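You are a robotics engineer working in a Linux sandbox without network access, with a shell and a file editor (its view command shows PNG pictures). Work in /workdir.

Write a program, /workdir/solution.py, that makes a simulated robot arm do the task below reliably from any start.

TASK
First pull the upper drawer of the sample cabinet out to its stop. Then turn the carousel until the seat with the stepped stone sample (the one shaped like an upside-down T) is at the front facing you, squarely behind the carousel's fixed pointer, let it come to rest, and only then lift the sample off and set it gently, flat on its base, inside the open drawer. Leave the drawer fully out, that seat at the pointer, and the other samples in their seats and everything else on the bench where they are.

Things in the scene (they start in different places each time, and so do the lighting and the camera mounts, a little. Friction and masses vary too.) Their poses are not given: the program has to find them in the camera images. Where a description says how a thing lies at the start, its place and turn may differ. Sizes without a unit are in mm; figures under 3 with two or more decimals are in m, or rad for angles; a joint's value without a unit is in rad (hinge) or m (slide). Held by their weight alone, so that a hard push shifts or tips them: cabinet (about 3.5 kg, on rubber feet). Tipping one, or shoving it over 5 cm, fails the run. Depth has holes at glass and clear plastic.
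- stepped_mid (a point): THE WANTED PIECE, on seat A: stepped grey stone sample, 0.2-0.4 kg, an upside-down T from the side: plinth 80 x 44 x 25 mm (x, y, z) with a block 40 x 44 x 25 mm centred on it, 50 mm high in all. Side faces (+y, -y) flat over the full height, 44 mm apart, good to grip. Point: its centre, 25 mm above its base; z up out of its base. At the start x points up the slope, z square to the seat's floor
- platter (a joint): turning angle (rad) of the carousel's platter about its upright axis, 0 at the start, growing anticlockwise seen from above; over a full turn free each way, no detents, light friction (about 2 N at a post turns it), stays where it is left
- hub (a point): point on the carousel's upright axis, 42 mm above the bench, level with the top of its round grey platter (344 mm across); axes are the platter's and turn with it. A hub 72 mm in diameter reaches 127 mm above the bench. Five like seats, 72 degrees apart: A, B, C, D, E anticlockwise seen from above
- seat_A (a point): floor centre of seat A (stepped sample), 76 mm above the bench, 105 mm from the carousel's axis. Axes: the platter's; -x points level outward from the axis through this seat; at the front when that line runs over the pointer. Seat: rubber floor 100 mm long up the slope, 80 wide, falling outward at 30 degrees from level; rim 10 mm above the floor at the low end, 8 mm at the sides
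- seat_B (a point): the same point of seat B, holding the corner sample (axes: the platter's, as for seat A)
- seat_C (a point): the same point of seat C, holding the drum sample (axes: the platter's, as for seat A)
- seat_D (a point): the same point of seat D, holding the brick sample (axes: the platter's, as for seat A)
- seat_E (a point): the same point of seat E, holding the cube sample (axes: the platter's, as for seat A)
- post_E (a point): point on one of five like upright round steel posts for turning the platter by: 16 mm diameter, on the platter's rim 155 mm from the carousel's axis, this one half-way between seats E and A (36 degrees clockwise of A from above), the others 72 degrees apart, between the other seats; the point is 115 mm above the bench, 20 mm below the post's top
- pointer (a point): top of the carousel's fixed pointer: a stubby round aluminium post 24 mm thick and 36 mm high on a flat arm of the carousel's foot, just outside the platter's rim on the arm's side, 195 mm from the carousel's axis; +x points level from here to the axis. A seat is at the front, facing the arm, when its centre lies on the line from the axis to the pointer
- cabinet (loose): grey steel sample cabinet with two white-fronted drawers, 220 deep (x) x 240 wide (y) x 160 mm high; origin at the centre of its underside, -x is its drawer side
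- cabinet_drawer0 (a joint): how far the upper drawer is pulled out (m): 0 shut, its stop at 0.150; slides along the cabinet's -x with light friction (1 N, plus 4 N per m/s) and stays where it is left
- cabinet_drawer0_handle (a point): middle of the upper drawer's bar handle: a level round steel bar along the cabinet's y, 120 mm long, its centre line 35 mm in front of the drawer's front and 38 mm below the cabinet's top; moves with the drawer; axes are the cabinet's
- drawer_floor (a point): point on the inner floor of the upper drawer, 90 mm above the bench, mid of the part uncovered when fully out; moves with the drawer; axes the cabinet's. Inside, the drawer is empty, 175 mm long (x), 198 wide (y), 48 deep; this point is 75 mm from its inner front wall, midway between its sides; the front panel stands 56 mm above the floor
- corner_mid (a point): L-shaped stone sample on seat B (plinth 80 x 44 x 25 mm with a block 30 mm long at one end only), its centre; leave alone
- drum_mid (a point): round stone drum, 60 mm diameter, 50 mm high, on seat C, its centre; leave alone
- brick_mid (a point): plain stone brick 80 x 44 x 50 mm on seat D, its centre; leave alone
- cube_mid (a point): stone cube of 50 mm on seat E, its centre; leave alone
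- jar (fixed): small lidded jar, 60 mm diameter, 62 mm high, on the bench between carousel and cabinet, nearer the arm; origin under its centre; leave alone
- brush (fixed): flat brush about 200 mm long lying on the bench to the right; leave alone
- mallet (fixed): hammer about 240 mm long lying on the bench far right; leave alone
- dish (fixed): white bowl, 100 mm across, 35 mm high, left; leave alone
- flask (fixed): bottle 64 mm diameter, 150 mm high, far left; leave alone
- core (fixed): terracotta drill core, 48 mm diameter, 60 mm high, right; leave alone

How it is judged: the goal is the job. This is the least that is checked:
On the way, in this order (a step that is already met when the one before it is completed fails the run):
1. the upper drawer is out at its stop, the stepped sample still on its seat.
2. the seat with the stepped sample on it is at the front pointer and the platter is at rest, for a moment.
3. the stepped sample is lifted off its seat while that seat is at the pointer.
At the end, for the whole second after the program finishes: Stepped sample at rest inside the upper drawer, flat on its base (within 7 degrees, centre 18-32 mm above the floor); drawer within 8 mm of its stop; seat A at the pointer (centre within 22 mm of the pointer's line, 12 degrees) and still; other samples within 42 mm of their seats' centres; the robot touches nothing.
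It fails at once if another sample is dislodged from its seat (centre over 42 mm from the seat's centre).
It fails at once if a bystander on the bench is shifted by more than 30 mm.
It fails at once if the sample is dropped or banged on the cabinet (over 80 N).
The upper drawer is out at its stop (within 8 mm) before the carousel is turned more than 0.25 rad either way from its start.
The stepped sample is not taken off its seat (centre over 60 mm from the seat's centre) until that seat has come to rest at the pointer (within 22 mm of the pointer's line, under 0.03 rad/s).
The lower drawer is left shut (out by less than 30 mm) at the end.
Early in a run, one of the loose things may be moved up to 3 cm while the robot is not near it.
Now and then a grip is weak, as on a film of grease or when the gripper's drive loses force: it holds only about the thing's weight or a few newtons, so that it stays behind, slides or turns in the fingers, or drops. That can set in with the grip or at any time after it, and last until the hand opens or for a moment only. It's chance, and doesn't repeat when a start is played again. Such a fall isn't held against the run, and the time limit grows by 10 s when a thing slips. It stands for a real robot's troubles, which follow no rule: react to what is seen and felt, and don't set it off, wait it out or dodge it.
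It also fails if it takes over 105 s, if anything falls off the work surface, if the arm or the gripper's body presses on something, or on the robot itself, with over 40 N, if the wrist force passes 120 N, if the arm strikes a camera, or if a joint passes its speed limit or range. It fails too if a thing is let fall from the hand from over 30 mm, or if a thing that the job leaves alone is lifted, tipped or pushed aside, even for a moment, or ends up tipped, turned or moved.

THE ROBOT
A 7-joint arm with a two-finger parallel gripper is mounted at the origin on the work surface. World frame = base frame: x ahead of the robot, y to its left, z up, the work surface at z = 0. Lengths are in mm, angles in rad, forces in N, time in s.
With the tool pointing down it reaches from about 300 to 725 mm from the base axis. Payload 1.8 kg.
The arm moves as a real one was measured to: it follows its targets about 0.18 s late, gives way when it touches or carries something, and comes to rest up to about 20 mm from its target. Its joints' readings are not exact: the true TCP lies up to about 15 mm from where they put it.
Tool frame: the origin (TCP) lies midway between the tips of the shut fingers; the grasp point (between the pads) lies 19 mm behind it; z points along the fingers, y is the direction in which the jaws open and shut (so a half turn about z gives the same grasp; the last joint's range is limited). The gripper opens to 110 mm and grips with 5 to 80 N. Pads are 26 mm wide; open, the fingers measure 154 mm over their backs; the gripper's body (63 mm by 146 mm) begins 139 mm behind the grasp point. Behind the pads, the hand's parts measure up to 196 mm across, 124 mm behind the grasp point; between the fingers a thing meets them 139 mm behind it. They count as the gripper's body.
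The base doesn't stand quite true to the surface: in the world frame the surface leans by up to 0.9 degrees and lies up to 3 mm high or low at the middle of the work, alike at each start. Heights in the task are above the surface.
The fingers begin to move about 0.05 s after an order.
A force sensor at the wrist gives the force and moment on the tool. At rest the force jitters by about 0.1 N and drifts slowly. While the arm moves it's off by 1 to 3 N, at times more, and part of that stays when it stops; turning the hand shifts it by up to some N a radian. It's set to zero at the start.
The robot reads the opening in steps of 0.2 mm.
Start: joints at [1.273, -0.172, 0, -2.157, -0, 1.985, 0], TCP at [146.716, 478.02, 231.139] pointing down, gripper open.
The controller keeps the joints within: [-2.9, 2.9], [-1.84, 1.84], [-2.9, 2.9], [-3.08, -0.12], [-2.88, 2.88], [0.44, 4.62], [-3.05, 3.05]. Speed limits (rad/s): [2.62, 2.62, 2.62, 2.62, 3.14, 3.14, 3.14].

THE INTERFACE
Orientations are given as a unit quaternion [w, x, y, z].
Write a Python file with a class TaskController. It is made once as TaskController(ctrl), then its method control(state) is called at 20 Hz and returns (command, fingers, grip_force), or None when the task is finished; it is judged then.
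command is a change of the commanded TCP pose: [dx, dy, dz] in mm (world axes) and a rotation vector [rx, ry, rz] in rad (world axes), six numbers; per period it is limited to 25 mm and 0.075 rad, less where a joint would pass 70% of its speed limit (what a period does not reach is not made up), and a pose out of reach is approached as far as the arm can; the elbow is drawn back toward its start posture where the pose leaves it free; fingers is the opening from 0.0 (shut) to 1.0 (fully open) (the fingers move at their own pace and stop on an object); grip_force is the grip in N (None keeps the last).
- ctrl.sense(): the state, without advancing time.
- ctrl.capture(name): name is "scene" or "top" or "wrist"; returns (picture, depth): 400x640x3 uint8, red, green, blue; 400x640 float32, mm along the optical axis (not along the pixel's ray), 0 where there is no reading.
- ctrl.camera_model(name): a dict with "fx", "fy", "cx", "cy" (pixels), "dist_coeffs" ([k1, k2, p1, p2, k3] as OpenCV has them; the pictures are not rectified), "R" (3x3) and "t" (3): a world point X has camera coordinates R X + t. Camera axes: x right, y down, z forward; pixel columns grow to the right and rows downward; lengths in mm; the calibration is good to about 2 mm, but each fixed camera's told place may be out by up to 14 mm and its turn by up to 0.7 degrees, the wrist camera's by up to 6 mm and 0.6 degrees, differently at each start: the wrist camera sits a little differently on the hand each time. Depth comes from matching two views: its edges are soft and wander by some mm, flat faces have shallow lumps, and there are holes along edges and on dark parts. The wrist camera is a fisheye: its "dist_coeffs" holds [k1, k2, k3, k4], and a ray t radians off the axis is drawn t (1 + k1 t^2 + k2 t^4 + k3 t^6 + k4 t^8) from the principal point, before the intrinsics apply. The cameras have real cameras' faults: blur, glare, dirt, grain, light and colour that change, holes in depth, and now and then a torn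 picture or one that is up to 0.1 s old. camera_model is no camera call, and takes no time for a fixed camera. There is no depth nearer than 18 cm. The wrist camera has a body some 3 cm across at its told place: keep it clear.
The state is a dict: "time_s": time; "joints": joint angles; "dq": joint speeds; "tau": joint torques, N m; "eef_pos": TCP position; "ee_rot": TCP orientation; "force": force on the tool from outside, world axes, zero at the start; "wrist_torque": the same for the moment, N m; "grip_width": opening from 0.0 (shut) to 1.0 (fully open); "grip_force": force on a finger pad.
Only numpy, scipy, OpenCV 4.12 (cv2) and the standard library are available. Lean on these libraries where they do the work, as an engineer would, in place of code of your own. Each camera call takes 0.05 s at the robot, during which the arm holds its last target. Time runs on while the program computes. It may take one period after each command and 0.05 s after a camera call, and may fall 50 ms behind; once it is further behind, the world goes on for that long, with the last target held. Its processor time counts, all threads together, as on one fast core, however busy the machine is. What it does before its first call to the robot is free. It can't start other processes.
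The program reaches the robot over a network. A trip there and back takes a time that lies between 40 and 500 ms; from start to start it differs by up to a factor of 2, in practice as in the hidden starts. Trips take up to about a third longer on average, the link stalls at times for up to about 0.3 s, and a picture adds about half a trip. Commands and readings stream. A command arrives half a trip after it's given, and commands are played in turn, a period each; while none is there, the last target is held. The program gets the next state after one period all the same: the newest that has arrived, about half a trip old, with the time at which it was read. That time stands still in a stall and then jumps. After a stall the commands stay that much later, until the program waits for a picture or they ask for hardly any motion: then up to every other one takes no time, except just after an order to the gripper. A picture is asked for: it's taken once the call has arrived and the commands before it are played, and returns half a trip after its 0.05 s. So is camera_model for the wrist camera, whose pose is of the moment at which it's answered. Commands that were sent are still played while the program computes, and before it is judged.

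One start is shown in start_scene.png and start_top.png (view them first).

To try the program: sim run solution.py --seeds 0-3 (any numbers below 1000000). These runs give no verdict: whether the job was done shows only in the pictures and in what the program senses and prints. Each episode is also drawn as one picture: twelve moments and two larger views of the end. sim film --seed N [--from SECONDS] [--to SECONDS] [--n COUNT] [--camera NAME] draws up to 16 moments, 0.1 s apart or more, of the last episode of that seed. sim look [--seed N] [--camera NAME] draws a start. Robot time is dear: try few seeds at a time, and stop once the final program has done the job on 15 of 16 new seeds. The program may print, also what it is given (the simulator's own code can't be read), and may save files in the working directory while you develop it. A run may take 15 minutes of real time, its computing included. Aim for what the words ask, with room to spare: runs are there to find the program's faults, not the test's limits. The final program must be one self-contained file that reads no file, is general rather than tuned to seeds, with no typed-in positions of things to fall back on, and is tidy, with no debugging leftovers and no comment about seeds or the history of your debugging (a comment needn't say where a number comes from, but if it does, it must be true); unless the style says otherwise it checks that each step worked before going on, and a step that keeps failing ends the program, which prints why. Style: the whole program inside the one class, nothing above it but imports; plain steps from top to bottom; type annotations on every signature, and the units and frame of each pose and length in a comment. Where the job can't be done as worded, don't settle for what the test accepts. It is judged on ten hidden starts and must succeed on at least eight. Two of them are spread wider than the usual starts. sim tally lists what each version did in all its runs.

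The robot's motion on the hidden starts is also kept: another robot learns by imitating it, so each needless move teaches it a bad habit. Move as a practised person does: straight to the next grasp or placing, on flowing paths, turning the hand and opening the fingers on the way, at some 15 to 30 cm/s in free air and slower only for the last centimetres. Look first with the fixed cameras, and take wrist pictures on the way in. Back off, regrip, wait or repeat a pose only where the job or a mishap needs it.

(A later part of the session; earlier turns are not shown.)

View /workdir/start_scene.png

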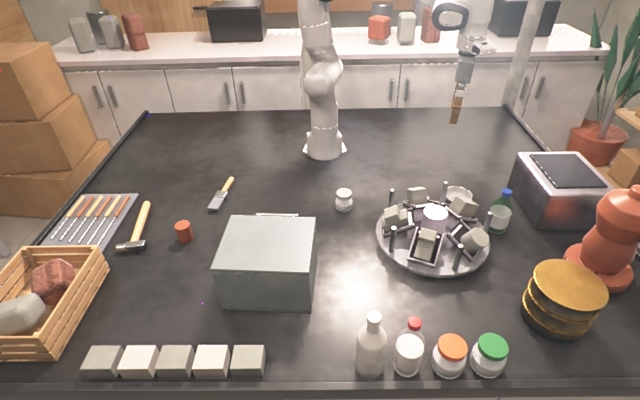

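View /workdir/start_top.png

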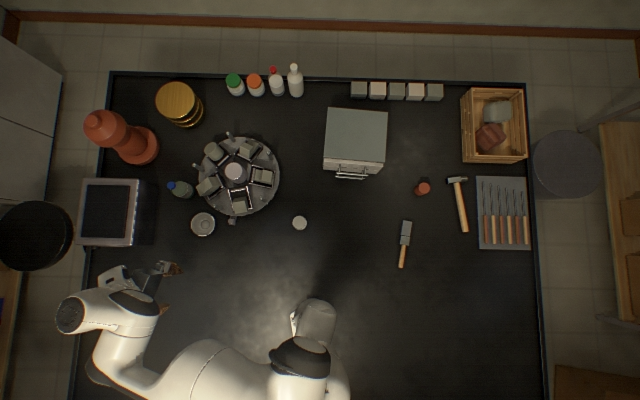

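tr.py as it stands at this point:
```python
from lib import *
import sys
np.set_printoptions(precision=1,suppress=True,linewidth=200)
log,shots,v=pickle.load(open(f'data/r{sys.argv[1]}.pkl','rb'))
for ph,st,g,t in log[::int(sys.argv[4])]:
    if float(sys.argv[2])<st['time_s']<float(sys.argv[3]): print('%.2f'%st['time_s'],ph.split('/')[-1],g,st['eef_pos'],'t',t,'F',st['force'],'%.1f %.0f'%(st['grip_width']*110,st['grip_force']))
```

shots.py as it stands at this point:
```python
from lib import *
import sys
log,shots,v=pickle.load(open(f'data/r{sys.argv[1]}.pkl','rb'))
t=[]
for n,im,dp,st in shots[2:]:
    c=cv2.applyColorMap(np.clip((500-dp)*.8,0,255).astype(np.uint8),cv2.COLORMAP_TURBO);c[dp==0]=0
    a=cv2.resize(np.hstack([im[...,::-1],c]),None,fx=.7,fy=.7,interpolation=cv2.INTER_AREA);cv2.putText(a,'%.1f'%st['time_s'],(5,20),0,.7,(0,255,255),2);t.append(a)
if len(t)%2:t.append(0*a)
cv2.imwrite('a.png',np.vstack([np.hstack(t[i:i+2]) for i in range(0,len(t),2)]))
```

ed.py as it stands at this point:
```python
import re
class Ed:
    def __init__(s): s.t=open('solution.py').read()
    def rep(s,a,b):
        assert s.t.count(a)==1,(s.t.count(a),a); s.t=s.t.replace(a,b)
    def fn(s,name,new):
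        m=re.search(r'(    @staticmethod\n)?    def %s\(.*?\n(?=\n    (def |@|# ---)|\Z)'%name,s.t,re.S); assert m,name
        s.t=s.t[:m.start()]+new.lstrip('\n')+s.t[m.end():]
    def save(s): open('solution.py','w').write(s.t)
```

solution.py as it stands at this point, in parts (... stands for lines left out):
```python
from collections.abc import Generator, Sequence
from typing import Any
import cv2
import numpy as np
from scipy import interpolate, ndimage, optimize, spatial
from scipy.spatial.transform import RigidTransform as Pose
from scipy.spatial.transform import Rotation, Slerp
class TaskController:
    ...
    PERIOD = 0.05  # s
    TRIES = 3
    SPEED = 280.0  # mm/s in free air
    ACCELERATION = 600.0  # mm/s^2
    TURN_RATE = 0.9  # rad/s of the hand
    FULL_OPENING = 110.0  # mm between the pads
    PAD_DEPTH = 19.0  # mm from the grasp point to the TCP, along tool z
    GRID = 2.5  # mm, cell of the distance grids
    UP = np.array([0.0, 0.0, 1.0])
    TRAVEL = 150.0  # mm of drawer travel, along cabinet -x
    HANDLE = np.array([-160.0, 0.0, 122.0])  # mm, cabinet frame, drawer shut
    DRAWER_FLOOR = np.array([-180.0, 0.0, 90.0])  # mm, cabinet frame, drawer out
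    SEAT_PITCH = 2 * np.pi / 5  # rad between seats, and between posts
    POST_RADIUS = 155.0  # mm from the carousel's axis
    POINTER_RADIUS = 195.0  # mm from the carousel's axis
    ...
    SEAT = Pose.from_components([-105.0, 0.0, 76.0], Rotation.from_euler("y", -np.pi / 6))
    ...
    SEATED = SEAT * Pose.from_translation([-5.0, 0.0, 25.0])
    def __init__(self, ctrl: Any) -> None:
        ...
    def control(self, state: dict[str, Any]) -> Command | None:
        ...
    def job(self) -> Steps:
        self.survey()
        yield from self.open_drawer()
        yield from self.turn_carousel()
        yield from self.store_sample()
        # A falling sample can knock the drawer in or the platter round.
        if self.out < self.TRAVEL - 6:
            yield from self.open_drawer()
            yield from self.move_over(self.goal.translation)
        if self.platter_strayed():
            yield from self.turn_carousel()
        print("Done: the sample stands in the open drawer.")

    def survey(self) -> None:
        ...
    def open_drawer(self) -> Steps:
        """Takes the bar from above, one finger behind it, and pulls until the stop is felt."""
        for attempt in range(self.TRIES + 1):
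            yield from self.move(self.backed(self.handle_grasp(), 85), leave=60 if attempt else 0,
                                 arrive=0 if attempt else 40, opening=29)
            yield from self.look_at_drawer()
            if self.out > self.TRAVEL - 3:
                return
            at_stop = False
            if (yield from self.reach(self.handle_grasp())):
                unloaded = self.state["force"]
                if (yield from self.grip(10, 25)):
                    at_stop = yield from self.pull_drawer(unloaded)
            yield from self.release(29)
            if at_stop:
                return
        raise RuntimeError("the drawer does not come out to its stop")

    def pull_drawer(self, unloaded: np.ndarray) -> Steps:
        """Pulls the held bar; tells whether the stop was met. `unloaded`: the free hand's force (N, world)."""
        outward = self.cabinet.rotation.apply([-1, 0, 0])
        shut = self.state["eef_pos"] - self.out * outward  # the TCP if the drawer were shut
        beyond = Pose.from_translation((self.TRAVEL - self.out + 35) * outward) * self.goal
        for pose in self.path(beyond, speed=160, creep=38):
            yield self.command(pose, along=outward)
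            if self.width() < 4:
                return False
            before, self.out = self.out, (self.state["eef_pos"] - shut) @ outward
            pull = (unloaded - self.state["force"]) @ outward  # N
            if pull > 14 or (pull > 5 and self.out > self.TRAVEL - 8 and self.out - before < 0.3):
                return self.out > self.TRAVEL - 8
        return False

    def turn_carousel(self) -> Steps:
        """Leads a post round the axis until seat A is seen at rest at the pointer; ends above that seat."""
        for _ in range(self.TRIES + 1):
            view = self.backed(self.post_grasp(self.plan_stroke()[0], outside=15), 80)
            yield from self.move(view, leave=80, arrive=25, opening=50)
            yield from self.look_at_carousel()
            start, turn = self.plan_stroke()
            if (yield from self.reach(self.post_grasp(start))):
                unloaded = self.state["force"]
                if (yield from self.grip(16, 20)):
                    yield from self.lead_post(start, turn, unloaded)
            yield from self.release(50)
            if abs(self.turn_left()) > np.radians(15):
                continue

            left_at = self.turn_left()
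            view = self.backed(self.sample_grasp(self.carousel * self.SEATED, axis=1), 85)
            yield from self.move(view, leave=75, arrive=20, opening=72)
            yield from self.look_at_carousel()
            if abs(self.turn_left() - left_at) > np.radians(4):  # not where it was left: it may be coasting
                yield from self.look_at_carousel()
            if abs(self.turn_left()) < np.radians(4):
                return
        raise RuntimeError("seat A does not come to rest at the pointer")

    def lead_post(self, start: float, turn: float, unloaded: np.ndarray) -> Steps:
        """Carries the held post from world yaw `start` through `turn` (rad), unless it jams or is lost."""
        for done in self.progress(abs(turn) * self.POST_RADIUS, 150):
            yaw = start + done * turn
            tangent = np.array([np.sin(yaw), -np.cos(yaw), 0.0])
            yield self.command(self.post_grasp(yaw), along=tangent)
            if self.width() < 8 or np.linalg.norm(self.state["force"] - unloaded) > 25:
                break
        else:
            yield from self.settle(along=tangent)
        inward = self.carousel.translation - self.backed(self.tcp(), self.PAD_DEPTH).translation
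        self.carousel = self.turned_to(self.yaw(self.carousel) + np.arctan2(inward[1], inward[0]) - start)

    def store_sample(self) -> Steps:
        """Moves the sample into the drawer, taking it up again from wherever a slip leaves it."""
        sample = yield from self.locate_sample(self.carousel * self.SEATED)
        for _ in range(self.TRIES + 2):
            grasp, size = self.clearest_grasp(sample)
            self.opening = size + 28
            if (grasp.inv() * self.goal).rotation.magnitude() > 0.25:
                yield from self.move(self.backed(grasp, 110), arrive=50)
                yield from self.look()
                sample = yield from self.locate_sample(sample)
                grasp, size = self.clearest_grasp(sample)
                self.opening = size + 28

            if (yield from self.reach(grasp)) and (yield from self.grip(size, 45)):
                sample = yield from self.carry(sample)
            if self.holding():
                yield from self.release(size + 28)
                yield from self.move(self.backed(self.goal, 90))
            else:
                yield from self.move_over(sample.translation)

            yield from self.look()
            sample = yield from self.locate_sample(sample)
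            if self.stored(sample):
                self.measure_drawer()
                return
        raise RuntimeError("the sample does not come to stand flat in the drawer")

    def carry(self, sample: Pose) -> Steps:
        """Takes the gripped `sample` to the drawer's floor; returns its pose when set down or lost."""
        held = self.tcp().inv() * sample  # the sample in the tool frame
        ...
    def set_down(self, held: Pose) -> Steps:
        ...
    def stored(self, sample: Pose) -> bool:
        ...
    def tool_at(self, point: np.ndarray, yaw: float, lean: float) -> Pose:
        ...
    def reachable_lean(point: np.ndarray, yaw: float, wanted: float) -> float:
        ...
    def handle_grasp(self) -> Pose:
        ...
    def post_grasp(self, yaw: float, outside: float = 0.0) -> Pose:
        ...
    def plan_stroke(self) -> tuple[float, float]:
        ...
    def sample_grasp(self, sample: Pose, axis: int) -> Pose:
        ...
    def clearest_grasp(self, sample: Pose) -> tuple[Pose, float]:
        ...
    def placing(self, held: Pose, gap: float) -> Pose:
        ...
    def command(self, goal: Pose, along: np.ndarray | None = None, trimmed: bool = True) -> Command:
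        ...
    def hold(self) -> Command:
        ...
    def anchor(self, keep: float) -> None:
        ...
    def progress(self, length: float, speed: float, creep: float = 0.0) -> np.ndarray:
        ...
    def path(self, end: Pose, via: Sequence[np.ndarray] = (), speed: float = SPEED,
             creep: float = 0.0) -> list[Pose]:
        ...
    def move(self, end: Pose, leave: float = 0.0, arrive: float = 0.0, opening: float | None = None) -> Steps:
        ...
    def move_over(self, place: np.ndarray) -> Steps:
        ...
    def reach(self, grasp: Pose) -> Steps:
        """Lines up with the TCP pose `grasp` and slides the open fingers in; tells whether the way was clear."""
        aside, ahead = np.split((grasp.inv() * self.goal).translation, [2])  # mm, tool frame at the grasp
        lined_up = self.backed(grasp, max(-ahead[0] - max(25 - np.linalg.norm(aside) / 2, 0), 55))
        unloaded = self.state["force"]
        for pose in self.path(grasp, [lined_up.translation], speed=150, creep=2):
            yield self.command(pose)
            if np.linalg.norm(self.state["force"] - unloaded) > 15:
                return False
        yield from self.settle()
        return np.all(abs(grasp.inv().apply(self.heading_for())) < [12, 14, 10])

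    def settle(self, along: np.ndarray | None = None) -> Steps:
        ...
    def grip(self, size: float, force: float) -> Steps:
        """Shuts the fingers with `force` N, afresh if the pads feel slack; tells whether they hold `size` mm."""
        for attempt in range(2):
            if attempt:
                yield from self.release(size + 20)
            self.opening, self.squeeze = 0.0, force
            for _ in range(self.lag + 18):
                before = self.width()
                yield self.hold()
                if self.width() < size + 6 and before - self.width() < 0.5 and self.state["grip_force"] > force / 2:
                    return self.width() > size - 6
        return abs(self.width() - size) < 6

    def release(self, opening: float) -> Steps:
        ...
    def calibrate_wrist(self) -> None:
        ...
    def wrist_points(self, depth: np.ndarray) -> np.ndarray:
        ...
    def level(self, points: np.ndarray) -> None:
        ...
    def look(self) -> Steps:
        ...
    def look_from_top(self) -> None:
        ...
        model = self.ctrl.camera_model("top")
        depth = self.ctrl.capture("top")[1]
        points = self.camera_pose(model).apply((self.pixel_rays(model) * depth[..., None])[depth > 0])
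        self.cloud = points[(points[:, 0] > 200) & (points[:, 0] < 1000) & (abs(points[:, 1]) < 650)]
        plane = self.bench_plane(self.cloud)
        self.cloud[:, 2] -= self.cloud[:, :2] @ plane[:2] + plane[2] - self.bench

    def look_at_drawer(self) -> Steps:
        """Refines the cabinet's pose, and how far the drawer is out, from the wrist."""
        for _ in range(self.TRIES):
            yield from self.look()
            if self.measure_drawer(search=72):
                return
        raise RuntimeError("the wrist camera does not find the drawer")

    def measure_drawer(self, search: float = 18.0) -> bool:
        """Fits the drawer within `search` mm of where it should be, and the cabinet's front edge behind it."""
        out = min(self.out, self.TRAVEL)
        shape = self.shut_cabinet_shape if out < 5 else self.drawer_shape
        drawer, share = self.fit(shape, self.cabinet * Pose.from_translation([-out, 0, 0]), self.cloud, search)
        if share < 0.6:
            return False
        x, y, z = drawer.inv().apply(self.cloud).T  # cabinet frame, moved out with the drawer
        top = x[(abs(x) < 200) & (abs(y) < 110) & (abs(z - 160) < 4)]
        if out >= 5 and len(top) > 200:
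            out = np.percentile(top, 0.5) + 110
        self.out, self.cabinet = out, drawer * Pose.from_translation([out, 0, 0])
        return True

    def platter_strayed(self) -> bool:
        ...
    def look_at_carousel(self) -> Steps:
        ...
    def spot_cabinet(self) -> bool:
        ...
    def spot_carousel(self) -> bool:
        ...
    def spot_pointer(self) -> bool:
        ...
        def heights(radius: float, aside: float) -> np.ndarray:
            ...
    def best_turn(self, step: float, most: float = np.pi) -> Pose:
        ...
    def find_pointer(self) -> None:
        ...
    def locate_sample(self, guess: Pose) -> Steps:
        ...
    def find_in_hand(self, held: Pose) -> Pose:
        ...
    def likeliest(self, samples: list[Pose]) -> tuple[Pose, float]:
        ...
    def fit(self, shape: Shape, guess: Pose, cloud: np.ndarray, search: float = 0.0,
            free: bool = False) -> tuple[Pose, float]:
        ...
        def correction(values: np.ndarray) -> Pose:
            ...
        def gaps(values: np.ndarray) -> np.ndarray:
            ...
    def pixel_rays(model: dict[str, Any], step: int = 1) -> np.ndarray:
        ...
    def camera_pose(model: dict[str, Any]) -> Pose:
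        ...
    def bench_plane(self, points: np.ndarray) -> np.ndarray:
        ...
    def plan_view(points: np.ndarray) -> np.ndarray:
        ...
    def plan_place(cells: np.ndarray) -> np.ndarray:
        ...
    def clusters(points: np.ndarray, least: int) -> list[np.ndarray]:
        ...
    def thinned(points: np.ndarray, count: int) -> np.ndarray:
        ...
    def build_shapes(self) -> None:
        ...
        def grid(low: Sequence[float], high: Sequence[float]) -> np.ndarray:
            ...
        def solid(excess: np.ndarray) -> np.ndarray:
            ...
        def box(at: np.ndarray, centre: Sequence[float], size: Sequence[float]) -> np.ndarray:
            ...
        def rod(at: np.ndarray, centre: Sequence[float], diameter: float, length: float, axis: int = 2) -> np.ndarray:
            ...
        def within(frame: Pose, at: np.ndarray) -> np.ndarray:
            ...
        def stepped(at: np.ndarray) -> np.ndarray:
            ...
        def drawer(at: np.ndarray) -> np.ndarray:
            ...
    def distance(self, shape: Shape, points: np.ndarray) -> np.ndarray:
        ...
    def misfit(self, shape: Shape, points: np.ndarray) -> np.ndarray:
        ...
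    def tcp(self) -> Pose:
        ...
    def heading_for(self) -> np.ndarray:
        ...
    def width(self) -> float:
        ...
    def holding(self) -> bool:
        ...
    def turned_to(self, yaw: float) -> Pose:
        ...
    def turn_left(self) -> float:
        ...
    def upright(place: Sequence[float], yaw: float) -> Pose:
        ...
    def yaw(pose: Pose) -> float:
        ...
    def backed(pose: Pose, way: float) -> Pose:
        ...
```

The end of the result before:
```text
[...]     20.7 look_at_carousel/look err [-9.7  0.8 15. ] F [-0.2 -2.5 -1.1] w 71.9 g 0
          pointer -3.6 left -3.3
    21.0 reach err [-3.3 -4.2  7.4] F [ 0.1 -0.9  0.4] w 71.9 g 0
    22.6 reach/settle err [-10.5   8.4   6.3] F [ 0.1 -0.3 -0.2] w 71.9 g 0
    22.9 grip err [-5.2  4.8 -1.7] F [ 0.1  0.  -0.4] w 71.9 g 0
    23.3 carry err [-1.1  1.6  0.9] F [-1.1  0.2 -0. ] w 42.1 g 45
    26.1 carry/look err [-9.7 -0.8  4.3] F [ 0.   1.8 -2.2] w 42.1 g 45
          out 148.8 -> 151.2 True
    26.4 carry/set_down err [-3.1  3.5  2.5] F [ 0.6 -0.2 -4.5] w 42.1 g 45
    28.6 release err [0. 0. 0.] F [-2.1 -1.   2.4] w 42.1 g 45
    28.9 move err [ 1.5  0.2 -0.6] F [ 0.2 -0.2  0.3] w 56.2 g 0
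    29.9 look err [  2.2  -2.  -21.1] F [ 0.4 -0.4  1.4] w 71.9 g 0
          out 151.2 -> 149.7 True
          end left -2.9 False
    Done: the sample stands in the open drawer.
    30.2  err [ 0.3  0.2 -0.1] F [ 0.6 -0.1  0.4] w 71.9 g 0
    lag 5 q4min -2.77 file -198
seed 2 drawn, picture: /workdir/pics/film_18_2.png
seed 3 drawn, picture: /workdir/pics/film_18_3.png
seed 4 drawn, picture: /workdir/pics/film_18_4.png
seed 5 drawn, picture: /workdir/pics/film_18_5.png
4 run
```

```bash
cd /workdir; sed -n '/^seed 5: /,/pull_drawer/p' last.txt; python3 tr.py -198 3.4 5.6 1; python3 tr.py -198 7.6 11.3 3; python3 shots.py -198; python3 tr.py -297 7 8.7 1
```

View /workdir/a.png

```text
seed 5: ran (32.4 s, 0.49 s of it while the program computed)
  peaks (forces smoothed over 0.04 s; joint_speed as a share of its limit): {'wrist_N': 19.39, 'joint_speed': 0.6}
  printed:
          fit carousel_shape [ 600.4 -199.9    5.6] [59.3  0.   0. ] d [-1.6  0.1  1.9] 0.61
          fit carousel_shape [ 600.3 -199.5    5.7] [60.  0.  0.] d [-0.2  0.4  0.1] 0.6
          top pointer -3.5 True
    0.0 move err [-0.4  0.2 -0. ] F [0. 0. 0.] w 110.0 g 0
    3.5 look_at_drawer/look err [-10.   -6.   16.8] F [-0.2 -1.  -0.5] w 29.1 g 0
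          fit shut_cabinet_shape [779.  213.3   8. ] [-8.1  0.   0. ] d [12.3  0.3  4.3] 1.0
          out 0.0 -> 0.0 True
    3.7 reach err [-1.8 -1.5  5.6] F [ 0.3  0.5 -0.6] w 29.1 g 0
    5.2 release err [0. 0. 0.] F [-12.   -5.7  16.1] w 28.9 g 13
    5.3 move err [ 0.1 -0.4  0. ] F [-10.1  -2.2  10.9] w 28.9 g 12
    6.2 look_at_drawer/look err [ -4.9   4.6 -17.7] F [-0.8 -0.   0.3] w 29.1 g 0
          fit shut_cabinet_shape [752.3 221.1   8.2] [-7.9  0.   0. ] d [-26.7   7.8   0.2] 1.0
          out 0.0 -> 0.0 True
    6.5 reach err [0.4 0.4 0.4] F [ 0.4 -0.1  0.1] w 29.1 g 0
    8.0 reach/settle err [-5.2 -2.6 10.3] F [ 0.8  0.2 -0.6] w 29.1 g 0
    8.2 grip err [-2.8 -3.  -1. ] F [ 0.2 -0.1 -0.5] w 29.1 g 0
    8.6 pull_drawer err [-1.9 -1.7 -0.6] F [ 0.5  0.1 -1.2] w 8.0 g 25
3.41 move [589.3 237.2 195.7] [573.3 232.8 220.6] t [0. 0. 0.] F [-0.5 -0.7  0.6] 29.1 0
3.45 move [589.4 237.2 195.4] [576.4 231.7 216.9] t [0. 0. 0.] F [-0.7 -1.2  0.3] 29.1 0
3.50 look [589.4 237.2 195.4] [579.3 231.2 212.2] t [0. 0. 0.] F [-0.2 -1.  -0.5] 29.1 0
3.56 look [589.4 237.2 195.4] [582.  231.5 206.9] t [0. 0. 0.] F [ 0.6 -0.8 -0. ] 29.1 0
3.59 look [589.4 237.2 195.4] [583.1 231.9 204. ] t [0. 0. 0.] F [-0.5  0.1 -0.6] 29.1 0
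3.66 look [589.4 237.2 195.4] [584.8 233.  199.1] t [0. 0. 0.] F [-0.1  0.3 -1.1] 29.1 0
3.68 look [589.4 237.2 195.4] [585.3 233.5 197.5] t [0. 0. 0.] F [ 0.3  0.5 -0.6] 29.1 0
3.68 reach [587.1 234.9 191.9] [585.3 233.5 197.5] t [1.8 1.6 2.4] F [ 0.3  0.5 -0.6] 29.1 0
4.24 reach [588.1 235.  191.3] [586.8 234.9 192. ] t [1.8 1.6 2.4] F [-0.  -0.1  0.1] 29.1 0
4.30 reach [590.2 235.3 190. ] [586.8 234.9 192. ] t [1.8 1.6 2.4] F [-0.3 -0.2  0.2] 29.1 0
4.34 reach [593.6 235.8 188. ] [586.8 234.9 192. ] t [1.8 1.6 2.4] F [-0.  -0.   0.3] 29.1 0
4.39 reach [598.3 236.4 185.2] [586.7 235.  192. ] t [1.8 1.6 2.4] F [-0.1 -0.   0.2] 29.1 0
4.45 reach [603.5 237.1 181.2] [586.7 235.1 192. ] t [1.8 1.5 2.4] F [-0.1  0.1  0.2] 29.1 0
4.50 reach [607.3 237.2 175. ] [586.7 235.1 192. ] t [1.9 1.5 2.4] F [-0.1 -0.   0.1] 29.1 0
4.55 reach [609.9 237.1 167.9] [586.8 235.1 192. ] t [1.9 1.5 2.4] F [-0.1 -0.2  0.2] 29.1 0
4.60 reach [612.  236.9 160.8] [586.9 235.  192. ] t [1.9 1.5 2.4] F [-0.2 -0.   0.1] 29.1 0
4.65 reach [613.9 236.6 153.7] [587.3 234.9 192. ] t [2.  1.5 2.3] F [-0.1  0.1  0.1] 29.1 0
4.70 reach [615.7 236.4 147.1] [588.1 234.7 191.6] t [2.  1.6 2.2] F [-0.5 -0.   0.7] 29.1 0
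4.74 reach [617.3 236.2 141.1] [589.2 234.4 190.8] t [2.1 1.6 2.2] F [-0.5  0.6  1. ] 29.1 0
4.79 reach [618.7 236.  135.8] [591.  234.2 188.9] t [2.3 1.7 2.1] F [-1.3 -0.3  0.4] 29.1 0
4.85 reach [619.8 235.8 131.2] [594.  234.  185.3] t [2.4 1.8 2.1] F [-1.4  0.7  0.6] 29.1 0
4.90 reach [620.9 235.7 127.4] [597.1 233.8 180.7] t [2.4 1.8 2.2] F [-0.5  0.9  0.5] 29.1 0
4.95 reach [621.7 235.5 124.3] [600.2 233.4 174.7] t [2.5 1.9 2.2] F [-0.6  0.6  0.4] 29.1 0
5.00 reach [622.3 235.4 121.9] [603.  233.1 167.6] t [2.6 2.  2.2] F [-0.8  0.4 -0.3] 29.1 0
5.05 reach [622.7 235.4 120.3] [605.6 232.7 159.8] t [2.7 2.1 2.2] F [-0.3  0.8 -0.4] 29.1 0
5.10 reach [623.1 235.3 119. ] [607.8 232.4 151.8] t [2.7 2.1 2.2] F [ 0.3  1.6 -0.2] 29.1 0
5.14 reach [623.3 235.3 118.2] [609.5 232.2 145.3] t [2.8 2.2 2.3] F [0.9 0.3 0.1] 29.1 0
5.19 reach [623.4 235.3 117.8] [608.5 232.8 138.4] t [3.  2.2 2.3] F [-9.4 -1.9  8.9] 28.9 9
5.25 release [608.1 233.8 136.3] [608.1 233.8 136.3] t [0. 0. 0.] F [-12.   -5.7  16.1] 28.9 13
5.30 move [608.  233.8 136.6] [608.1 233.4 136.6] t [0. 0. 0.] F [-10.1  -2.2  10.9] 28.9 12
5.34 move [607.7 233.8 137.7] [608.  233.5 136.5] t [0. 0. 0.] F [-10.   -2.9  12. ] 28.9 12
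5.40 move [607.1 233.9 140.1] [608.  233.5 136.4] t [0. 0. 0.] F [-10.7  -2.7  13.6] 28.9 13
5.45 move [606.  234.1 144. ] [608.  233.5 136.3] t [0. 0. 0.] F [-10.8  -3.   14.9] 28.9 13
5.48 move [604.7 234.3 149.2] [608.  233.5 136.3] t [0. 0. 0.] F [-11.4  -3.3  15.2] 28.9 13
5.55 move [602.9 234.5 155.8] [608.  233.6 136.7] t [0. 0. 0.] F [-9.2 -3.5 10.8] 28.9 12
7.67 reach [595.7 242.9 121.7] [584.5 244.5 165.2] t [ 2.8 -3.4  2.3] F [-1.   0.2 -0.1] 29.1 0
7.82 reach [596.6 242.7 118.3] [587.2 242.2 144.9] t [ 3.  -3.3  2.3] F [-0.6 -0.4 -0.9] 29.1 0
7.97 settle [596.7 242.7 117.8] [591.4 240.2 128.1] t [ 3.2 -2.9  2.7] F [ 0.8  0.2 -0.6] 29.1 0
8.12 settle [596.7 242.7 117.8] [593.6 239.6 118.7] t [ 3.4 -2.3  3.7] F [ 0.4 -0.2 -0.8] 29.1 0
8.28 grip [596.7 242.7 117.8] [593.9 239.9 116.8] t [ 3.6 -2.   4.1] F [-0.1  0.  -0.1] 29.1 0
8.43 grip [596.7 242.7 117.8] [593.8 240.6 116.8] t [ 3.6 -2.   4.1] F [ 0.1 -0.1 -0.5] 29.1 0
8.57 grip [596.7 242.7 117.8] [594.4 241.  117.2] t [ 3.6 -2.   4.1] F [ 1.4  0.6 -2. ] 8.0 25
8.72 pull_drawer [592.5 243.3 117.8] [594.4 241.  117.2] t [ 4.2 -2.1  4.1] F [ 0.4 -0.1 -0.4] 8.0 25
8.88 pull_drawer [576.  245.6 117.8] [594.4 241.  117.2] t [ 4.6 -2.2  4.1] F [-0.  -0.1  0.4] 8.0 25
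9.03 pull_drawer [552.6 248.8 117.8] [594.4 241.1 117.1] t [ 4.6 -2.2  4.1] F [-0.1 -0.6  0.8] 8.0 25
9.17 pull_drawer [528.8 252.1 117.8] [594.  241.2 117.1] t [ 4.3 -2.1  4.1] F [ 1.7 -1.3  1.4] 8.0 25
9.32 pull_drawer [505.  255.4 117.8] [585.4 242.6 117. ] t [ 3.9 -2.1  4.1] F [ 3.2 -1.1  1.7] 8.0 25
9.47 pull_drawer [482.3 258.6 117.8] [565.2 245.7 116.8] t [ 3.5 -2.   4.1] F [ 1.3 -2.5  0.5] 8.0 25
9.62 pull_drawer [465.1 261.  117.8] [540.7 249.5 116.5] t [ 3.5 -2.   4.1] F [ 1.6 -2.5  0.7] 8.0 25
9.77 pull_drawer [454.5 262.4 117.8] [514.2 253.6 116.1] t [ 3.5 -2.   4.1] F [ 1.9 -2.9  0.3] 8.0 25
9.93 pull_drawer [450.  263.1 117.8] [488.8 257.4 115.8] t [ 3.5 -2.   4.1] F [ 0.8 -0.4 -0.4] 8.0 25
10.07 pull_drawer [447.  263.5 117.8] [471.4 260.1 115.6] t [ 3.5 -2.   4.1] F [ 0.5 -0.8 -0.4] 8.0 25
10.22 pull_drawer [444.  263.9 117.8] [459.7 261.9 115.5] t [ 3.4 -2.   4.1] F [ 0.7 -0.1 -1.7] 8.0 25
10.37 pull_drawer [441.1 264.3 117.8] [455.4 262.6 115.5] t [ 2.7 -1.9  4.1] F [ 0.7  0.  -1.1] 8.0 25
10.53 pull_drawer [438.1 264.7 117.8] [453.  263.  115.4] t [ 1.2 -1.7  4.1] F [ 1.   0.1 -1.1] 8.0 25
10.67 pull_drawer [435.1 265.1 117.8] [450.7 263.4 115.4] t [-0.5 -1.5  4.1] F [ 1.2  0.2 -1.1] 8.0 25
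10.82 pull_drawer [432.2 265.5 117.8] [447.4 263.9 115.4] t [-1.9 -1.3  4.1] F [ 7.2 -0.6 -5.4] 8.0 25
10.97 release [447.4 263.9 115.4] [447.4 263.9 115.4] t [0. 0. 0.] F [ 5.9 -0.3 -3.5] 8.0 25
11.12 release [447.4 263.9 115.4] [447.3 264.1 115.4] t [0. 0. 0.] F [ 8.3 -0.9 -4.5] 8.0 25
11.28 move [447.3 264.  115.9] [445.9 264.4 115.2] t [0. 0. 0.] F [-0.6  0.1 -0.2] 20.7 0
7.04 pull_drawer [392.2 207.7 120.3] [429.6 208.8 118.4] t [2.5 0.5 2.6] F [ 1.  -1.6 -0.5] 8.0 25
7.10 pull_drawer [391.2 207.8 120.3] [422.4 209.6 118.4] t [2.5 0.5 2.6] F [ 1.4  0.2 -0.8] 8.0 25
7.15 pull_drawer [390.2 207.9 120.3] [417.1 210.2 118.3] t [2.5 0.5 2.6] F [ 1.5  0.5 -1.9] 8.0 25
7.20 pull_drawer [389.2 208.  120.3] [412.5 210.7 118.3] t [2.5 0.5 2.6] F [ 0.5  0.5 -1.3] 8.0 25
7.25 pull_drawer [388.2 208.1 120.3] [408.7 211.2 118.3] t [2.5 0.5 2.6] F [ 0.8  1.  -1.3] 8.0 25
7.30 pull_drawer [387.2 208.2 120.3] [405.7 211.5 118.3] t [2.4 0.5 2.6] F [ 0.7  1.2 -1.7] 8.0 25
7.32 pull_drawer [386.2 208.3 120.3] [404.8 211.6 118.3] t [2.2 0.6 2.6] F [ 0.3  1.3 -1.5] 8.0 25
7.32 pull_drawer [385.2 208.4 120.3] [404.8 211.6 118.3] t [2.2 0.6 2.6] F [ 0.3  1.3 -1.5] 8.0 25
7.44 pull_drawer [384.2 208.5 120.3] [400.4 212.1 118.2] t [2.  0.6 2.6] F [ 0.8  1.7 -1.6] 8.0 25
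7.49 pull_drawer [383.2 208.6 120.3] [399.4 212.3 118.2] t [1.4 0.6 2.6] F [ 1.1  1.5 -1.4] 8.0 25
7.54 pull_drawer [382.2 208.7 120.3] [398.6 212.4 118.2] t [0.8 0.7 2.6] F [ 1.1  1.7 -1.5] 8.0 25
7.60 pull_drawer [381.2 208.8 120.3] [398.  212.4 118.2] t [0.1 0.8 2.6] F [ 1.   1.7 -1.4] 8.0 25
7.65 pull_drawer [380.2 208.9 120.3] [397.7 212.5 118.2] t [-0.6  0.8  2.6] F [ 1.2  1.4 -1.2] 8.0 25
7.69 pull_drawer [379.2 209.  120.3] [397.3 212.5 118.2] t [-1.3  0.9  2.6] F [ 1.1  1.4 -1.3] 8.0 25
7.75 pull_drawer [378.2 209.1 120.3] [396.7 212.6 118.2] t [-2.   1.   2.6] F [ 1.3  1.4 -1.2] 8.0 25
7.80 pull_drawer [377.2 209.2 120.3] [396.1 212.7 118.2] t [-2.6  1.   2.6] F [ 1.1  0.8 -1.1] 8.0 25
7.85 pull_drawer [376.2 209.3 120.3] [395.3 212.8 118.2] t [-3.3  1.1  2.6] F [ 1.3  0.9 -1.1] 8.0 25
7.90 pull_drawer [375.2 209.4 120.3] [394.4 212.9 118.2] t [-4.   1.2  2.6] F [ 1.   1.2 -0.7] 8.0 25
7.94 pull_drawer [374.2 209.5 120.3] [393.5 213.  118.2] t [-4.7  1.2  2.6] F [ 1.1  1.4 -1. ] 8.0 25
8.00 pull_drawer [373.2 209.6 120.3] [392.2 213.2 118.2] t [-5.4  1.3  2.6] F [ 1.1  1.4 -1.2] 8.0 25
8.04 pull_drawer [372.2 209.7 120.3] [391.1 213.3 118.2] t [-6.   1.4  2.6] F [ 1.2  1.5 -1.2] 8.0 25
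8.09 pull_drawer [371.3 209.8 120.3] [389.7 213.5 118.2] t [-6.6  1.4  2.6] F [ 1.5  1.6 -1.2] 8.0 25
8.15 pull_drawer [370.3 209.9 120.3] [388.1 213.6 118.2] t [-7.2  1.5  2.6] F [12.9 -0.2 -8.2] 8.0 25
8.19 release [388.1 213.5 118.3] [388.1 213.5 118.3] t [0. 0. 0.] F [ 9.4  1.5 -8.1] 8.0 25
8.24 release [388.1 213.5 118.3] [388.  213.6 118.2] t [0. 0. 0.] F [ 9.5  0.9 -6.3] 8.0 25
8.29 release [388.1 213.5 118.3] [388.  213.6 118.2] t [0. 0. 0.] F [10.2  1.1 -7. ] 8.0 25
8.35 release [388.1 213.5 118.3] [387.9 213.5 118.2] t [0. 0. 0.] F [11.9  1.  -8.1] 8.0 25
8.40 release [388.1 213.5 118.3] [387.9 213.6 118.2] t [0. 0. 0.] F [13.1  0.4 -8.4] 8.0 25
8.45 release [388.1 213.5 118.3] [387.9 213.6 118.3] t [0. 0. 0.] F [14.6 -0.  -9.2] 8.0 25
8.50 release [388.1 213.5 118.3] [387.6 213.5 118.2] t [0. 0. 0.] F [11.9 -0.2 -6.2] 8.5 12
8.55 move [387.9 213.5 118.8] [386.3 213.4 118.1] t [0. 0. 0.] F [ 0.  -0.5 -0.2] 18.9 0
8.59 move [387.5 213.6 120.3] [385.2 213.5 117.8] t [0. 0. 0.] F [-1.  -0.  -0.1] 24.9 0
8.65 move [386.8 213.6 123.2] [384.9 213.7 117.5] t [0. 0. 0.] F [ 0.   0.1 -0.1] 27.9 0
```

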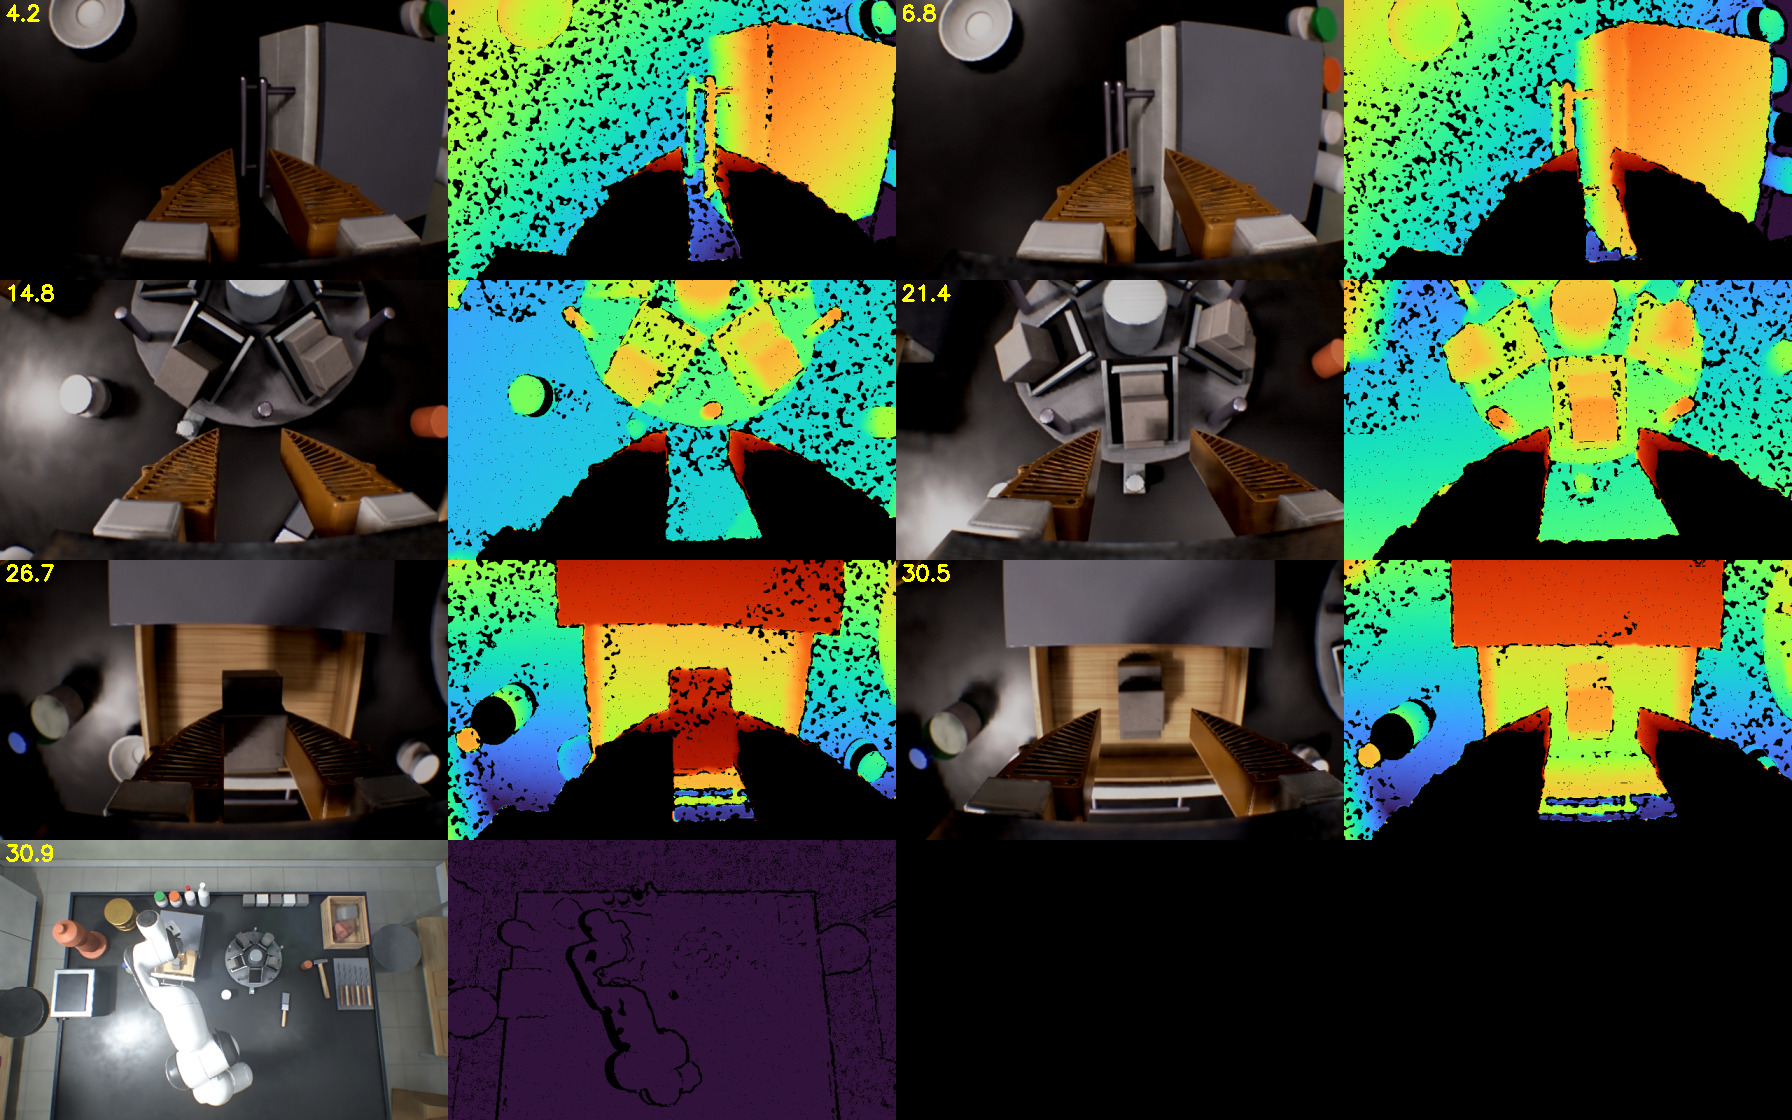

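```bash
cd /workdir; cat > e3.py <<'E'
from ed import Ed
e=Ed()
e.rep("self.TRAVEL - self.out + 35","self.TRAVEL - self.out + 40");e.rep("creep=38","creep=36")
e.rep("""- unloaded) > 15:
                return False""","""- unloaded) > 10:
                return False""")
e.rep("search: float = 18.0","search: float = 42.0")
e.rep('''        yield from self.look()
        if not self.holding():
            return self.tcp() * held
        self.measure_drawer()
''','''        yield from self.look_at_drawer(search=42)
        if not self.holding():
            return self.tcp() * held
''')
e.rep("yield from self.look_at_drawer()","yield from self.look_at_drawer(search=72)")
e.rep('''    def look_at_drawer(self) -> Steps:
        """Refines the cabinet's pose, and how far the drawer is out, from the wrist."""''','''    def look_at_drawer(self, search: float) -> Steps:
        """Corrects the cabinet's pose by up to `search` mm, and how far the drawer is out, from the wrist."""''')
e.rep("self.measure_drawer(search=72)","self.measure_drawer(search)")
e.rep('''                if self.width() < size + 6 and before - self.width() < 0.5 and self.state["grip_force"] > force / 2:
                    return self.width() > size - 6
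        return abs(self.width() - size) < 6''','''                if self.width() < size - 6:
                    return False
                if self.width() < size + 6 and before - self.width() < 0.5 and self.state["grip_force"] > force / 2:
                    return True
        return self.width() < size + 6''')
e.rep("            yaw = start + done * turn\n","            yaw = start + done * (turn + slack)\n")
e.rep("        for done in self.progress(abs(turn)","        slack = np.sign(turn) * 3 / self.POST_RADIUS  # rad; the post stops about 3 mm short of where it is led\n        for done in self.progress(abs(turn)")
e.rep("abs(self.turn_left()) < np.radians(4)","abs(self.turn_left()) < np.radians(4.5)")
e.rep("if self.out < self.TRAVEL - 6:","if self.out < self.TRAVEL - 6.5:")
e.rep("""leave=60 if attempt else 0,
                                 arrive=0 if attempt else 40, opening=29)""","""leave=60 if attempt else 0,
                                 arrive=0 if attempt else 30, opening=29)""")
e.save()
E
python3 e3.py; cat > brief.sh <<'E'
grep -E '^seed .*(ran|fail|stop)|peaks|left|Done|Giving|Error|File|lag |grip|move_over|likeliest|out 1| release' last.txt | grep -v 'likeliest 1 .* \(1.0\|0.9.\)$'; grep -v '^    \|peaks\|printed\|drawn\|: ran' last.txt
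E
cat solution.py wrap.py > dev.py && sim run dev.py --seeds 6-13 > last.txt; sh brief.sh
```

```text
seed 6: ran (29.11 s, 0.6 s of it while the program computed)
  peaks (forces smoothed over 0.04 s; joint_speed as a share of its limit): {'wrist_N': 8.28, 'joint_speed': 0.54}
    6.6 grip err [-1.1 -1.6 -0.9] F [-0.1 -0.1 -0.4] w 29.1 g 0
    8.8 release err [0. 0. 0.] F [ 5.2 -0.2 -4. ] w 8.0 g 25
          pointer -2.0 left -35.4
    13.6 grip err [ 0.8  0.3 -0.3] F [ 0.2 -0.1 -0.2] w 50.0 g 0
    15.8 release err [0. 0. 0.] F [-0.3 -1.9  2.7] w 13.4 g 20
          pointer -1.2 left 0.5
    19.8 grip err [-6.1 -3.4 -0.8] F [ 0.3 -0.2  0.1] w 71.9 g 0
          out 148.6 -> 150.7 True
    25.5 release err [0. 0. 0.] F [-0.7  0.2  2.4] w 41.8 g 45
          out 150.7 -> 149.1 True
          end left -0.0 False
    Done: the sample stands in the open drawer.
    lag 4 q4min -2.77 file 192
seed 7: ran (28.5 s, 0.42 s of it while the program computed)
  peaks (forces smoothed over 0.04 s; joint_speed as a share of its limit): {'wrist_N': 12.49, 'joint_speed': 0.61}
    5.4 grip err [-5.6 -1.8 -1.8] F [-0.   0.1 -0.3] w 29.1 g 0
    8.3 release err [0. 0. 0.] F [ 5.3  1.1 -8.5] w 8.0 g 25
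          pointer -4.8 left -52.2
    13.2 grip err [-4.4 -1.6 -0.9] F [-0.3 -0.1 -0.3] w 50.0 g 0
    15.4 release err [0. 0. 0.] F [-2.9  1.1  1.4] w 13.4 g 20
          pointer -4.3 left -1.1
    19.4 grip err [-6.2  2.1 -2.5] F [-0.2 -0.6 -0.4] w 71.9 g 0
          out 150.4 -> 150.9 True
    24.8 release err [0. 0. 0.] F [-0.3 -0.8  1.7] w 42.1 g 33
          out 150.9 -> 150.0 True
          end left -1.0 False
    Done: the sample stands in the open drawer.
    lag 5 q4min -2.77 file -89
seed 8: ran (28.67 s, 0.64 s of it while the program computed)
  peaks (forces smoothed over 0.04 s; joint_speed as a share of its limit): {'wrist_N': 11.76, 'joint_speed': 0.6}
    6.4 grip err [-1.3 -0.3 -0.2] F [ 0.5  0.4 -0.6] w 29.1 g 0
    8.8 release err [0. 0. 0.] F [ 6.1 -0.4 -4.2] w 8.0 g 25
          pointer 3.7 left -48.5
    13.3 grip err [-4.5 -2.1 -2.5] F [-0.1  0.8  0.2] w 50.0 g 0
    15.5 release err [0. 0. 0.] F [-1.8  0.4  1.4] w 13.4 g 20
          pointer 5.3 left 1.0
    19.4 grip err [-7.2 -2.4 -1.2] F [ 0.5  0.7 -0.1] w 71.9 g 0
          out 149.2 -> 151.1 True
    24.8 release err [0. 0. 0.] F [-1.4  0.1  1.5] w 41.8 g 45
          out 151.1 -> 150.2 True
          end left 1.0 False
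    Done: the sample stands in the open drawer.
    lag 5 q4min -2.77 file 199
seed 9: ran (27.07 s, 0.72 s of it while the program computed)
  peaks (forces smoothed over 0.04 s; joint_speed as a share of its limit): {'wrist_N': 11.53, 'joint_speed': 0.5}
    5.1 grip err [-1.4 -0.2  0.8] F [-0.1 -0.  -0.5] w 29.1 g 0
    7.3 release err [0. 0. 0.] F [ 5.4 -0.6 -3.3] w 8.0 g 25
          pointer 4.6 left -34.9
    12.0 grip err [-1.4  1.8  2. ] F [-0.3 -0.5 -0.2] w 50.0 g 0
    14.2 release err [0. 0. 0.] F [-3.1  3.2  4.3] w 13.4 g 20
          pointer 5.1 left 0.2
    17.7 grip err [-4.7  4.9  1.5] F [-0.2 -0.6 -0.6] w 71.9 g 0
          out 149.0 -> 150.8 True
    23.4 release err [0. 0. 0.] F [-2.2 -0.   3.9] w 41.6 g 45
          out 150.8 -> 148.8 True
          end left 0.2 False
    Done: the sample stands in the open drawer.
    lag 4 q4min -2.79 file -265
seed 10: ran (31.22 s, 0.62 s of it while the program computed)
  peaks (forces smoothed over 0.04 s; joint_speed as a share of its limit): {'wrist_N': 11.52, 'joint_speed': 0.65}
    7.0 grip err [-5.4  1.7 -3.7] F [-0.1 -0.1 -0.1] w 29.1 g 0
    9.4 release err [0. 0. 0.] F [ 5.1  2.  -2.8] w 8.0 g 25
          pointer -4.9 left -73.1
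    14.5 grip err [-4.7 -1.1 -3.4] F [ 0.  -0.  -0.3] w 50.0 g 0
    17.7 release err [0. 0. 0.] F [-1.3  0.7  3.8] w 13.4 g 20
          pointer -5.3 left -0.2
    21.5 grip err [-6.1 -4.6 -0.9] F [ 0.6 -0.  -0.8] w 71.9 g 0
          out 150.7 -> 151.0 True
    27.5 release err [0. 0. 0.] F [-2.7  2.7  6. ] w 41.8 g 45
          out 151.0 -> 150.1 True
          end left 1.6 False
    Done: the sample stands in the open drawer.
    lag 4 q4min -2.71 file 208
seed 11: ran (28.87 s, 0.65 s of it while the program computed)
  peaks (forces smoothed over 0.04 s; joint_speed as a share of its limit): {'wrist_N': 9.02, 'joint_speed': 0.54}
    6.0 grip err [-1.8 -1.9  1.1] F [-0.1 -0.3 -0.4] w 29.1 g 0
    8.2 release err [0. 0. 0.] F [ 5.2 -2.  -4.2] w 8.0 g 25
          pointer -7.5 left -79.4
    12.7 grip err [-1.9 -0.1  2.1] F [-0.6  0.3 -0.5] w 50.0 g 0
    15.3 release err [0. 0. 0.] F [-1.7 -0.2  3. ] w 13.4 g 20
          pointer -8.0 left -1.3
    19.4 grip err [-1.5 -3.   4.2] F [-0.7  0.2  0.1] w 71.9 g 0
          out 147.1 -> 150.8 True
    25.1 release err [0. 0. 0.] F [-1.9  0.5  4.9] w 42.1 g 45
          out 150.8 -> 148.4 True
          end left -0.8 False
    Done: the sample stands in the open drawer.
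    lag 5 q4min -2.77 file 310
seed 12: ran (27.47 s, 0.57 s of it while the program computed)
  peaks (forces smoothed over 0.04 s; joint_speed as a share of its limit): {'wrist_N': 12.46, 'joint_speed': 0.6}
    4.3 grip err [-1.5 -0.7  0.3] F [-0.3  0.6 -0.6] w 29.1 g 0
    6.7 release err [0. 0. 0.] F [ 5.  -1.1 -1.3] w 8.0 g 25
          pointer -6.0 left -42.1
    12.3 grip err [-1.6  2.4 -1.8] F [ 0.2  0.4 -0.1] w 50.0 g 0
    14.1 release err [0. 0. 0.] F [ 0.4 -0.8  0.4] w 13.4 g 20
          pointer -5.3 left -0.7
    17.8 grip err [-4.3  5.2 -1.6] F [-0.6  0.2 -0. ] w 71.9 g 0
          out 150.3 -> 150.8 True
    24.0 release err [0. 0. 0.] F [-1.7 -1.5  2.9] w 41.3 g 45
          out 150.8 -> 149.8 True
          end left -0.3 False
    Done: the sample stands in the open drawer.
    lag 3 q4min -2.89 file -285
seed 13: ran (27.78 s, 0.67 s of it while the program computed)
  peaks (forces smoothed over 0.04 s; joint_speed as a share of its limit): {'wrist_N': 13.48, 'joint_speed': 0.6}
    4.9 grip err [-2.3  1.   3.9] F [-0.2  0.  -0.9] w 29.1 g 0
    7.5 release err [0. 0. 0.] F [ 5.6 -0.3 -2.2] w 8.0 g 25
          pointer -4.2 left -39.7
    12.6 grip err [-3.8  2.2 -0.9] F [ 0.5  0.6 -0.5] w 50.0 g 0
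    14.4 release err [0. 0. 0.] F [-0.6  0.7  1.1] w 13.4 g 20
          pointer -4.0 left -0.7
    18.0 grip err [-5.5  3.3 -1.8] F [ 0.1  0.1 -0.2] w 71.9 g 0
          out 150.5 -> 152.0 True
    23.9 release err [0. 0. 0.] F [-2.  -1.6  5.4] w 41.8 g 45
          out 152.0 -> 150.6 True
          end left 0.4 False
    Done: the sample stands in the open drawer.
    lag 4 q4min -2.77 file -156
8 run
```

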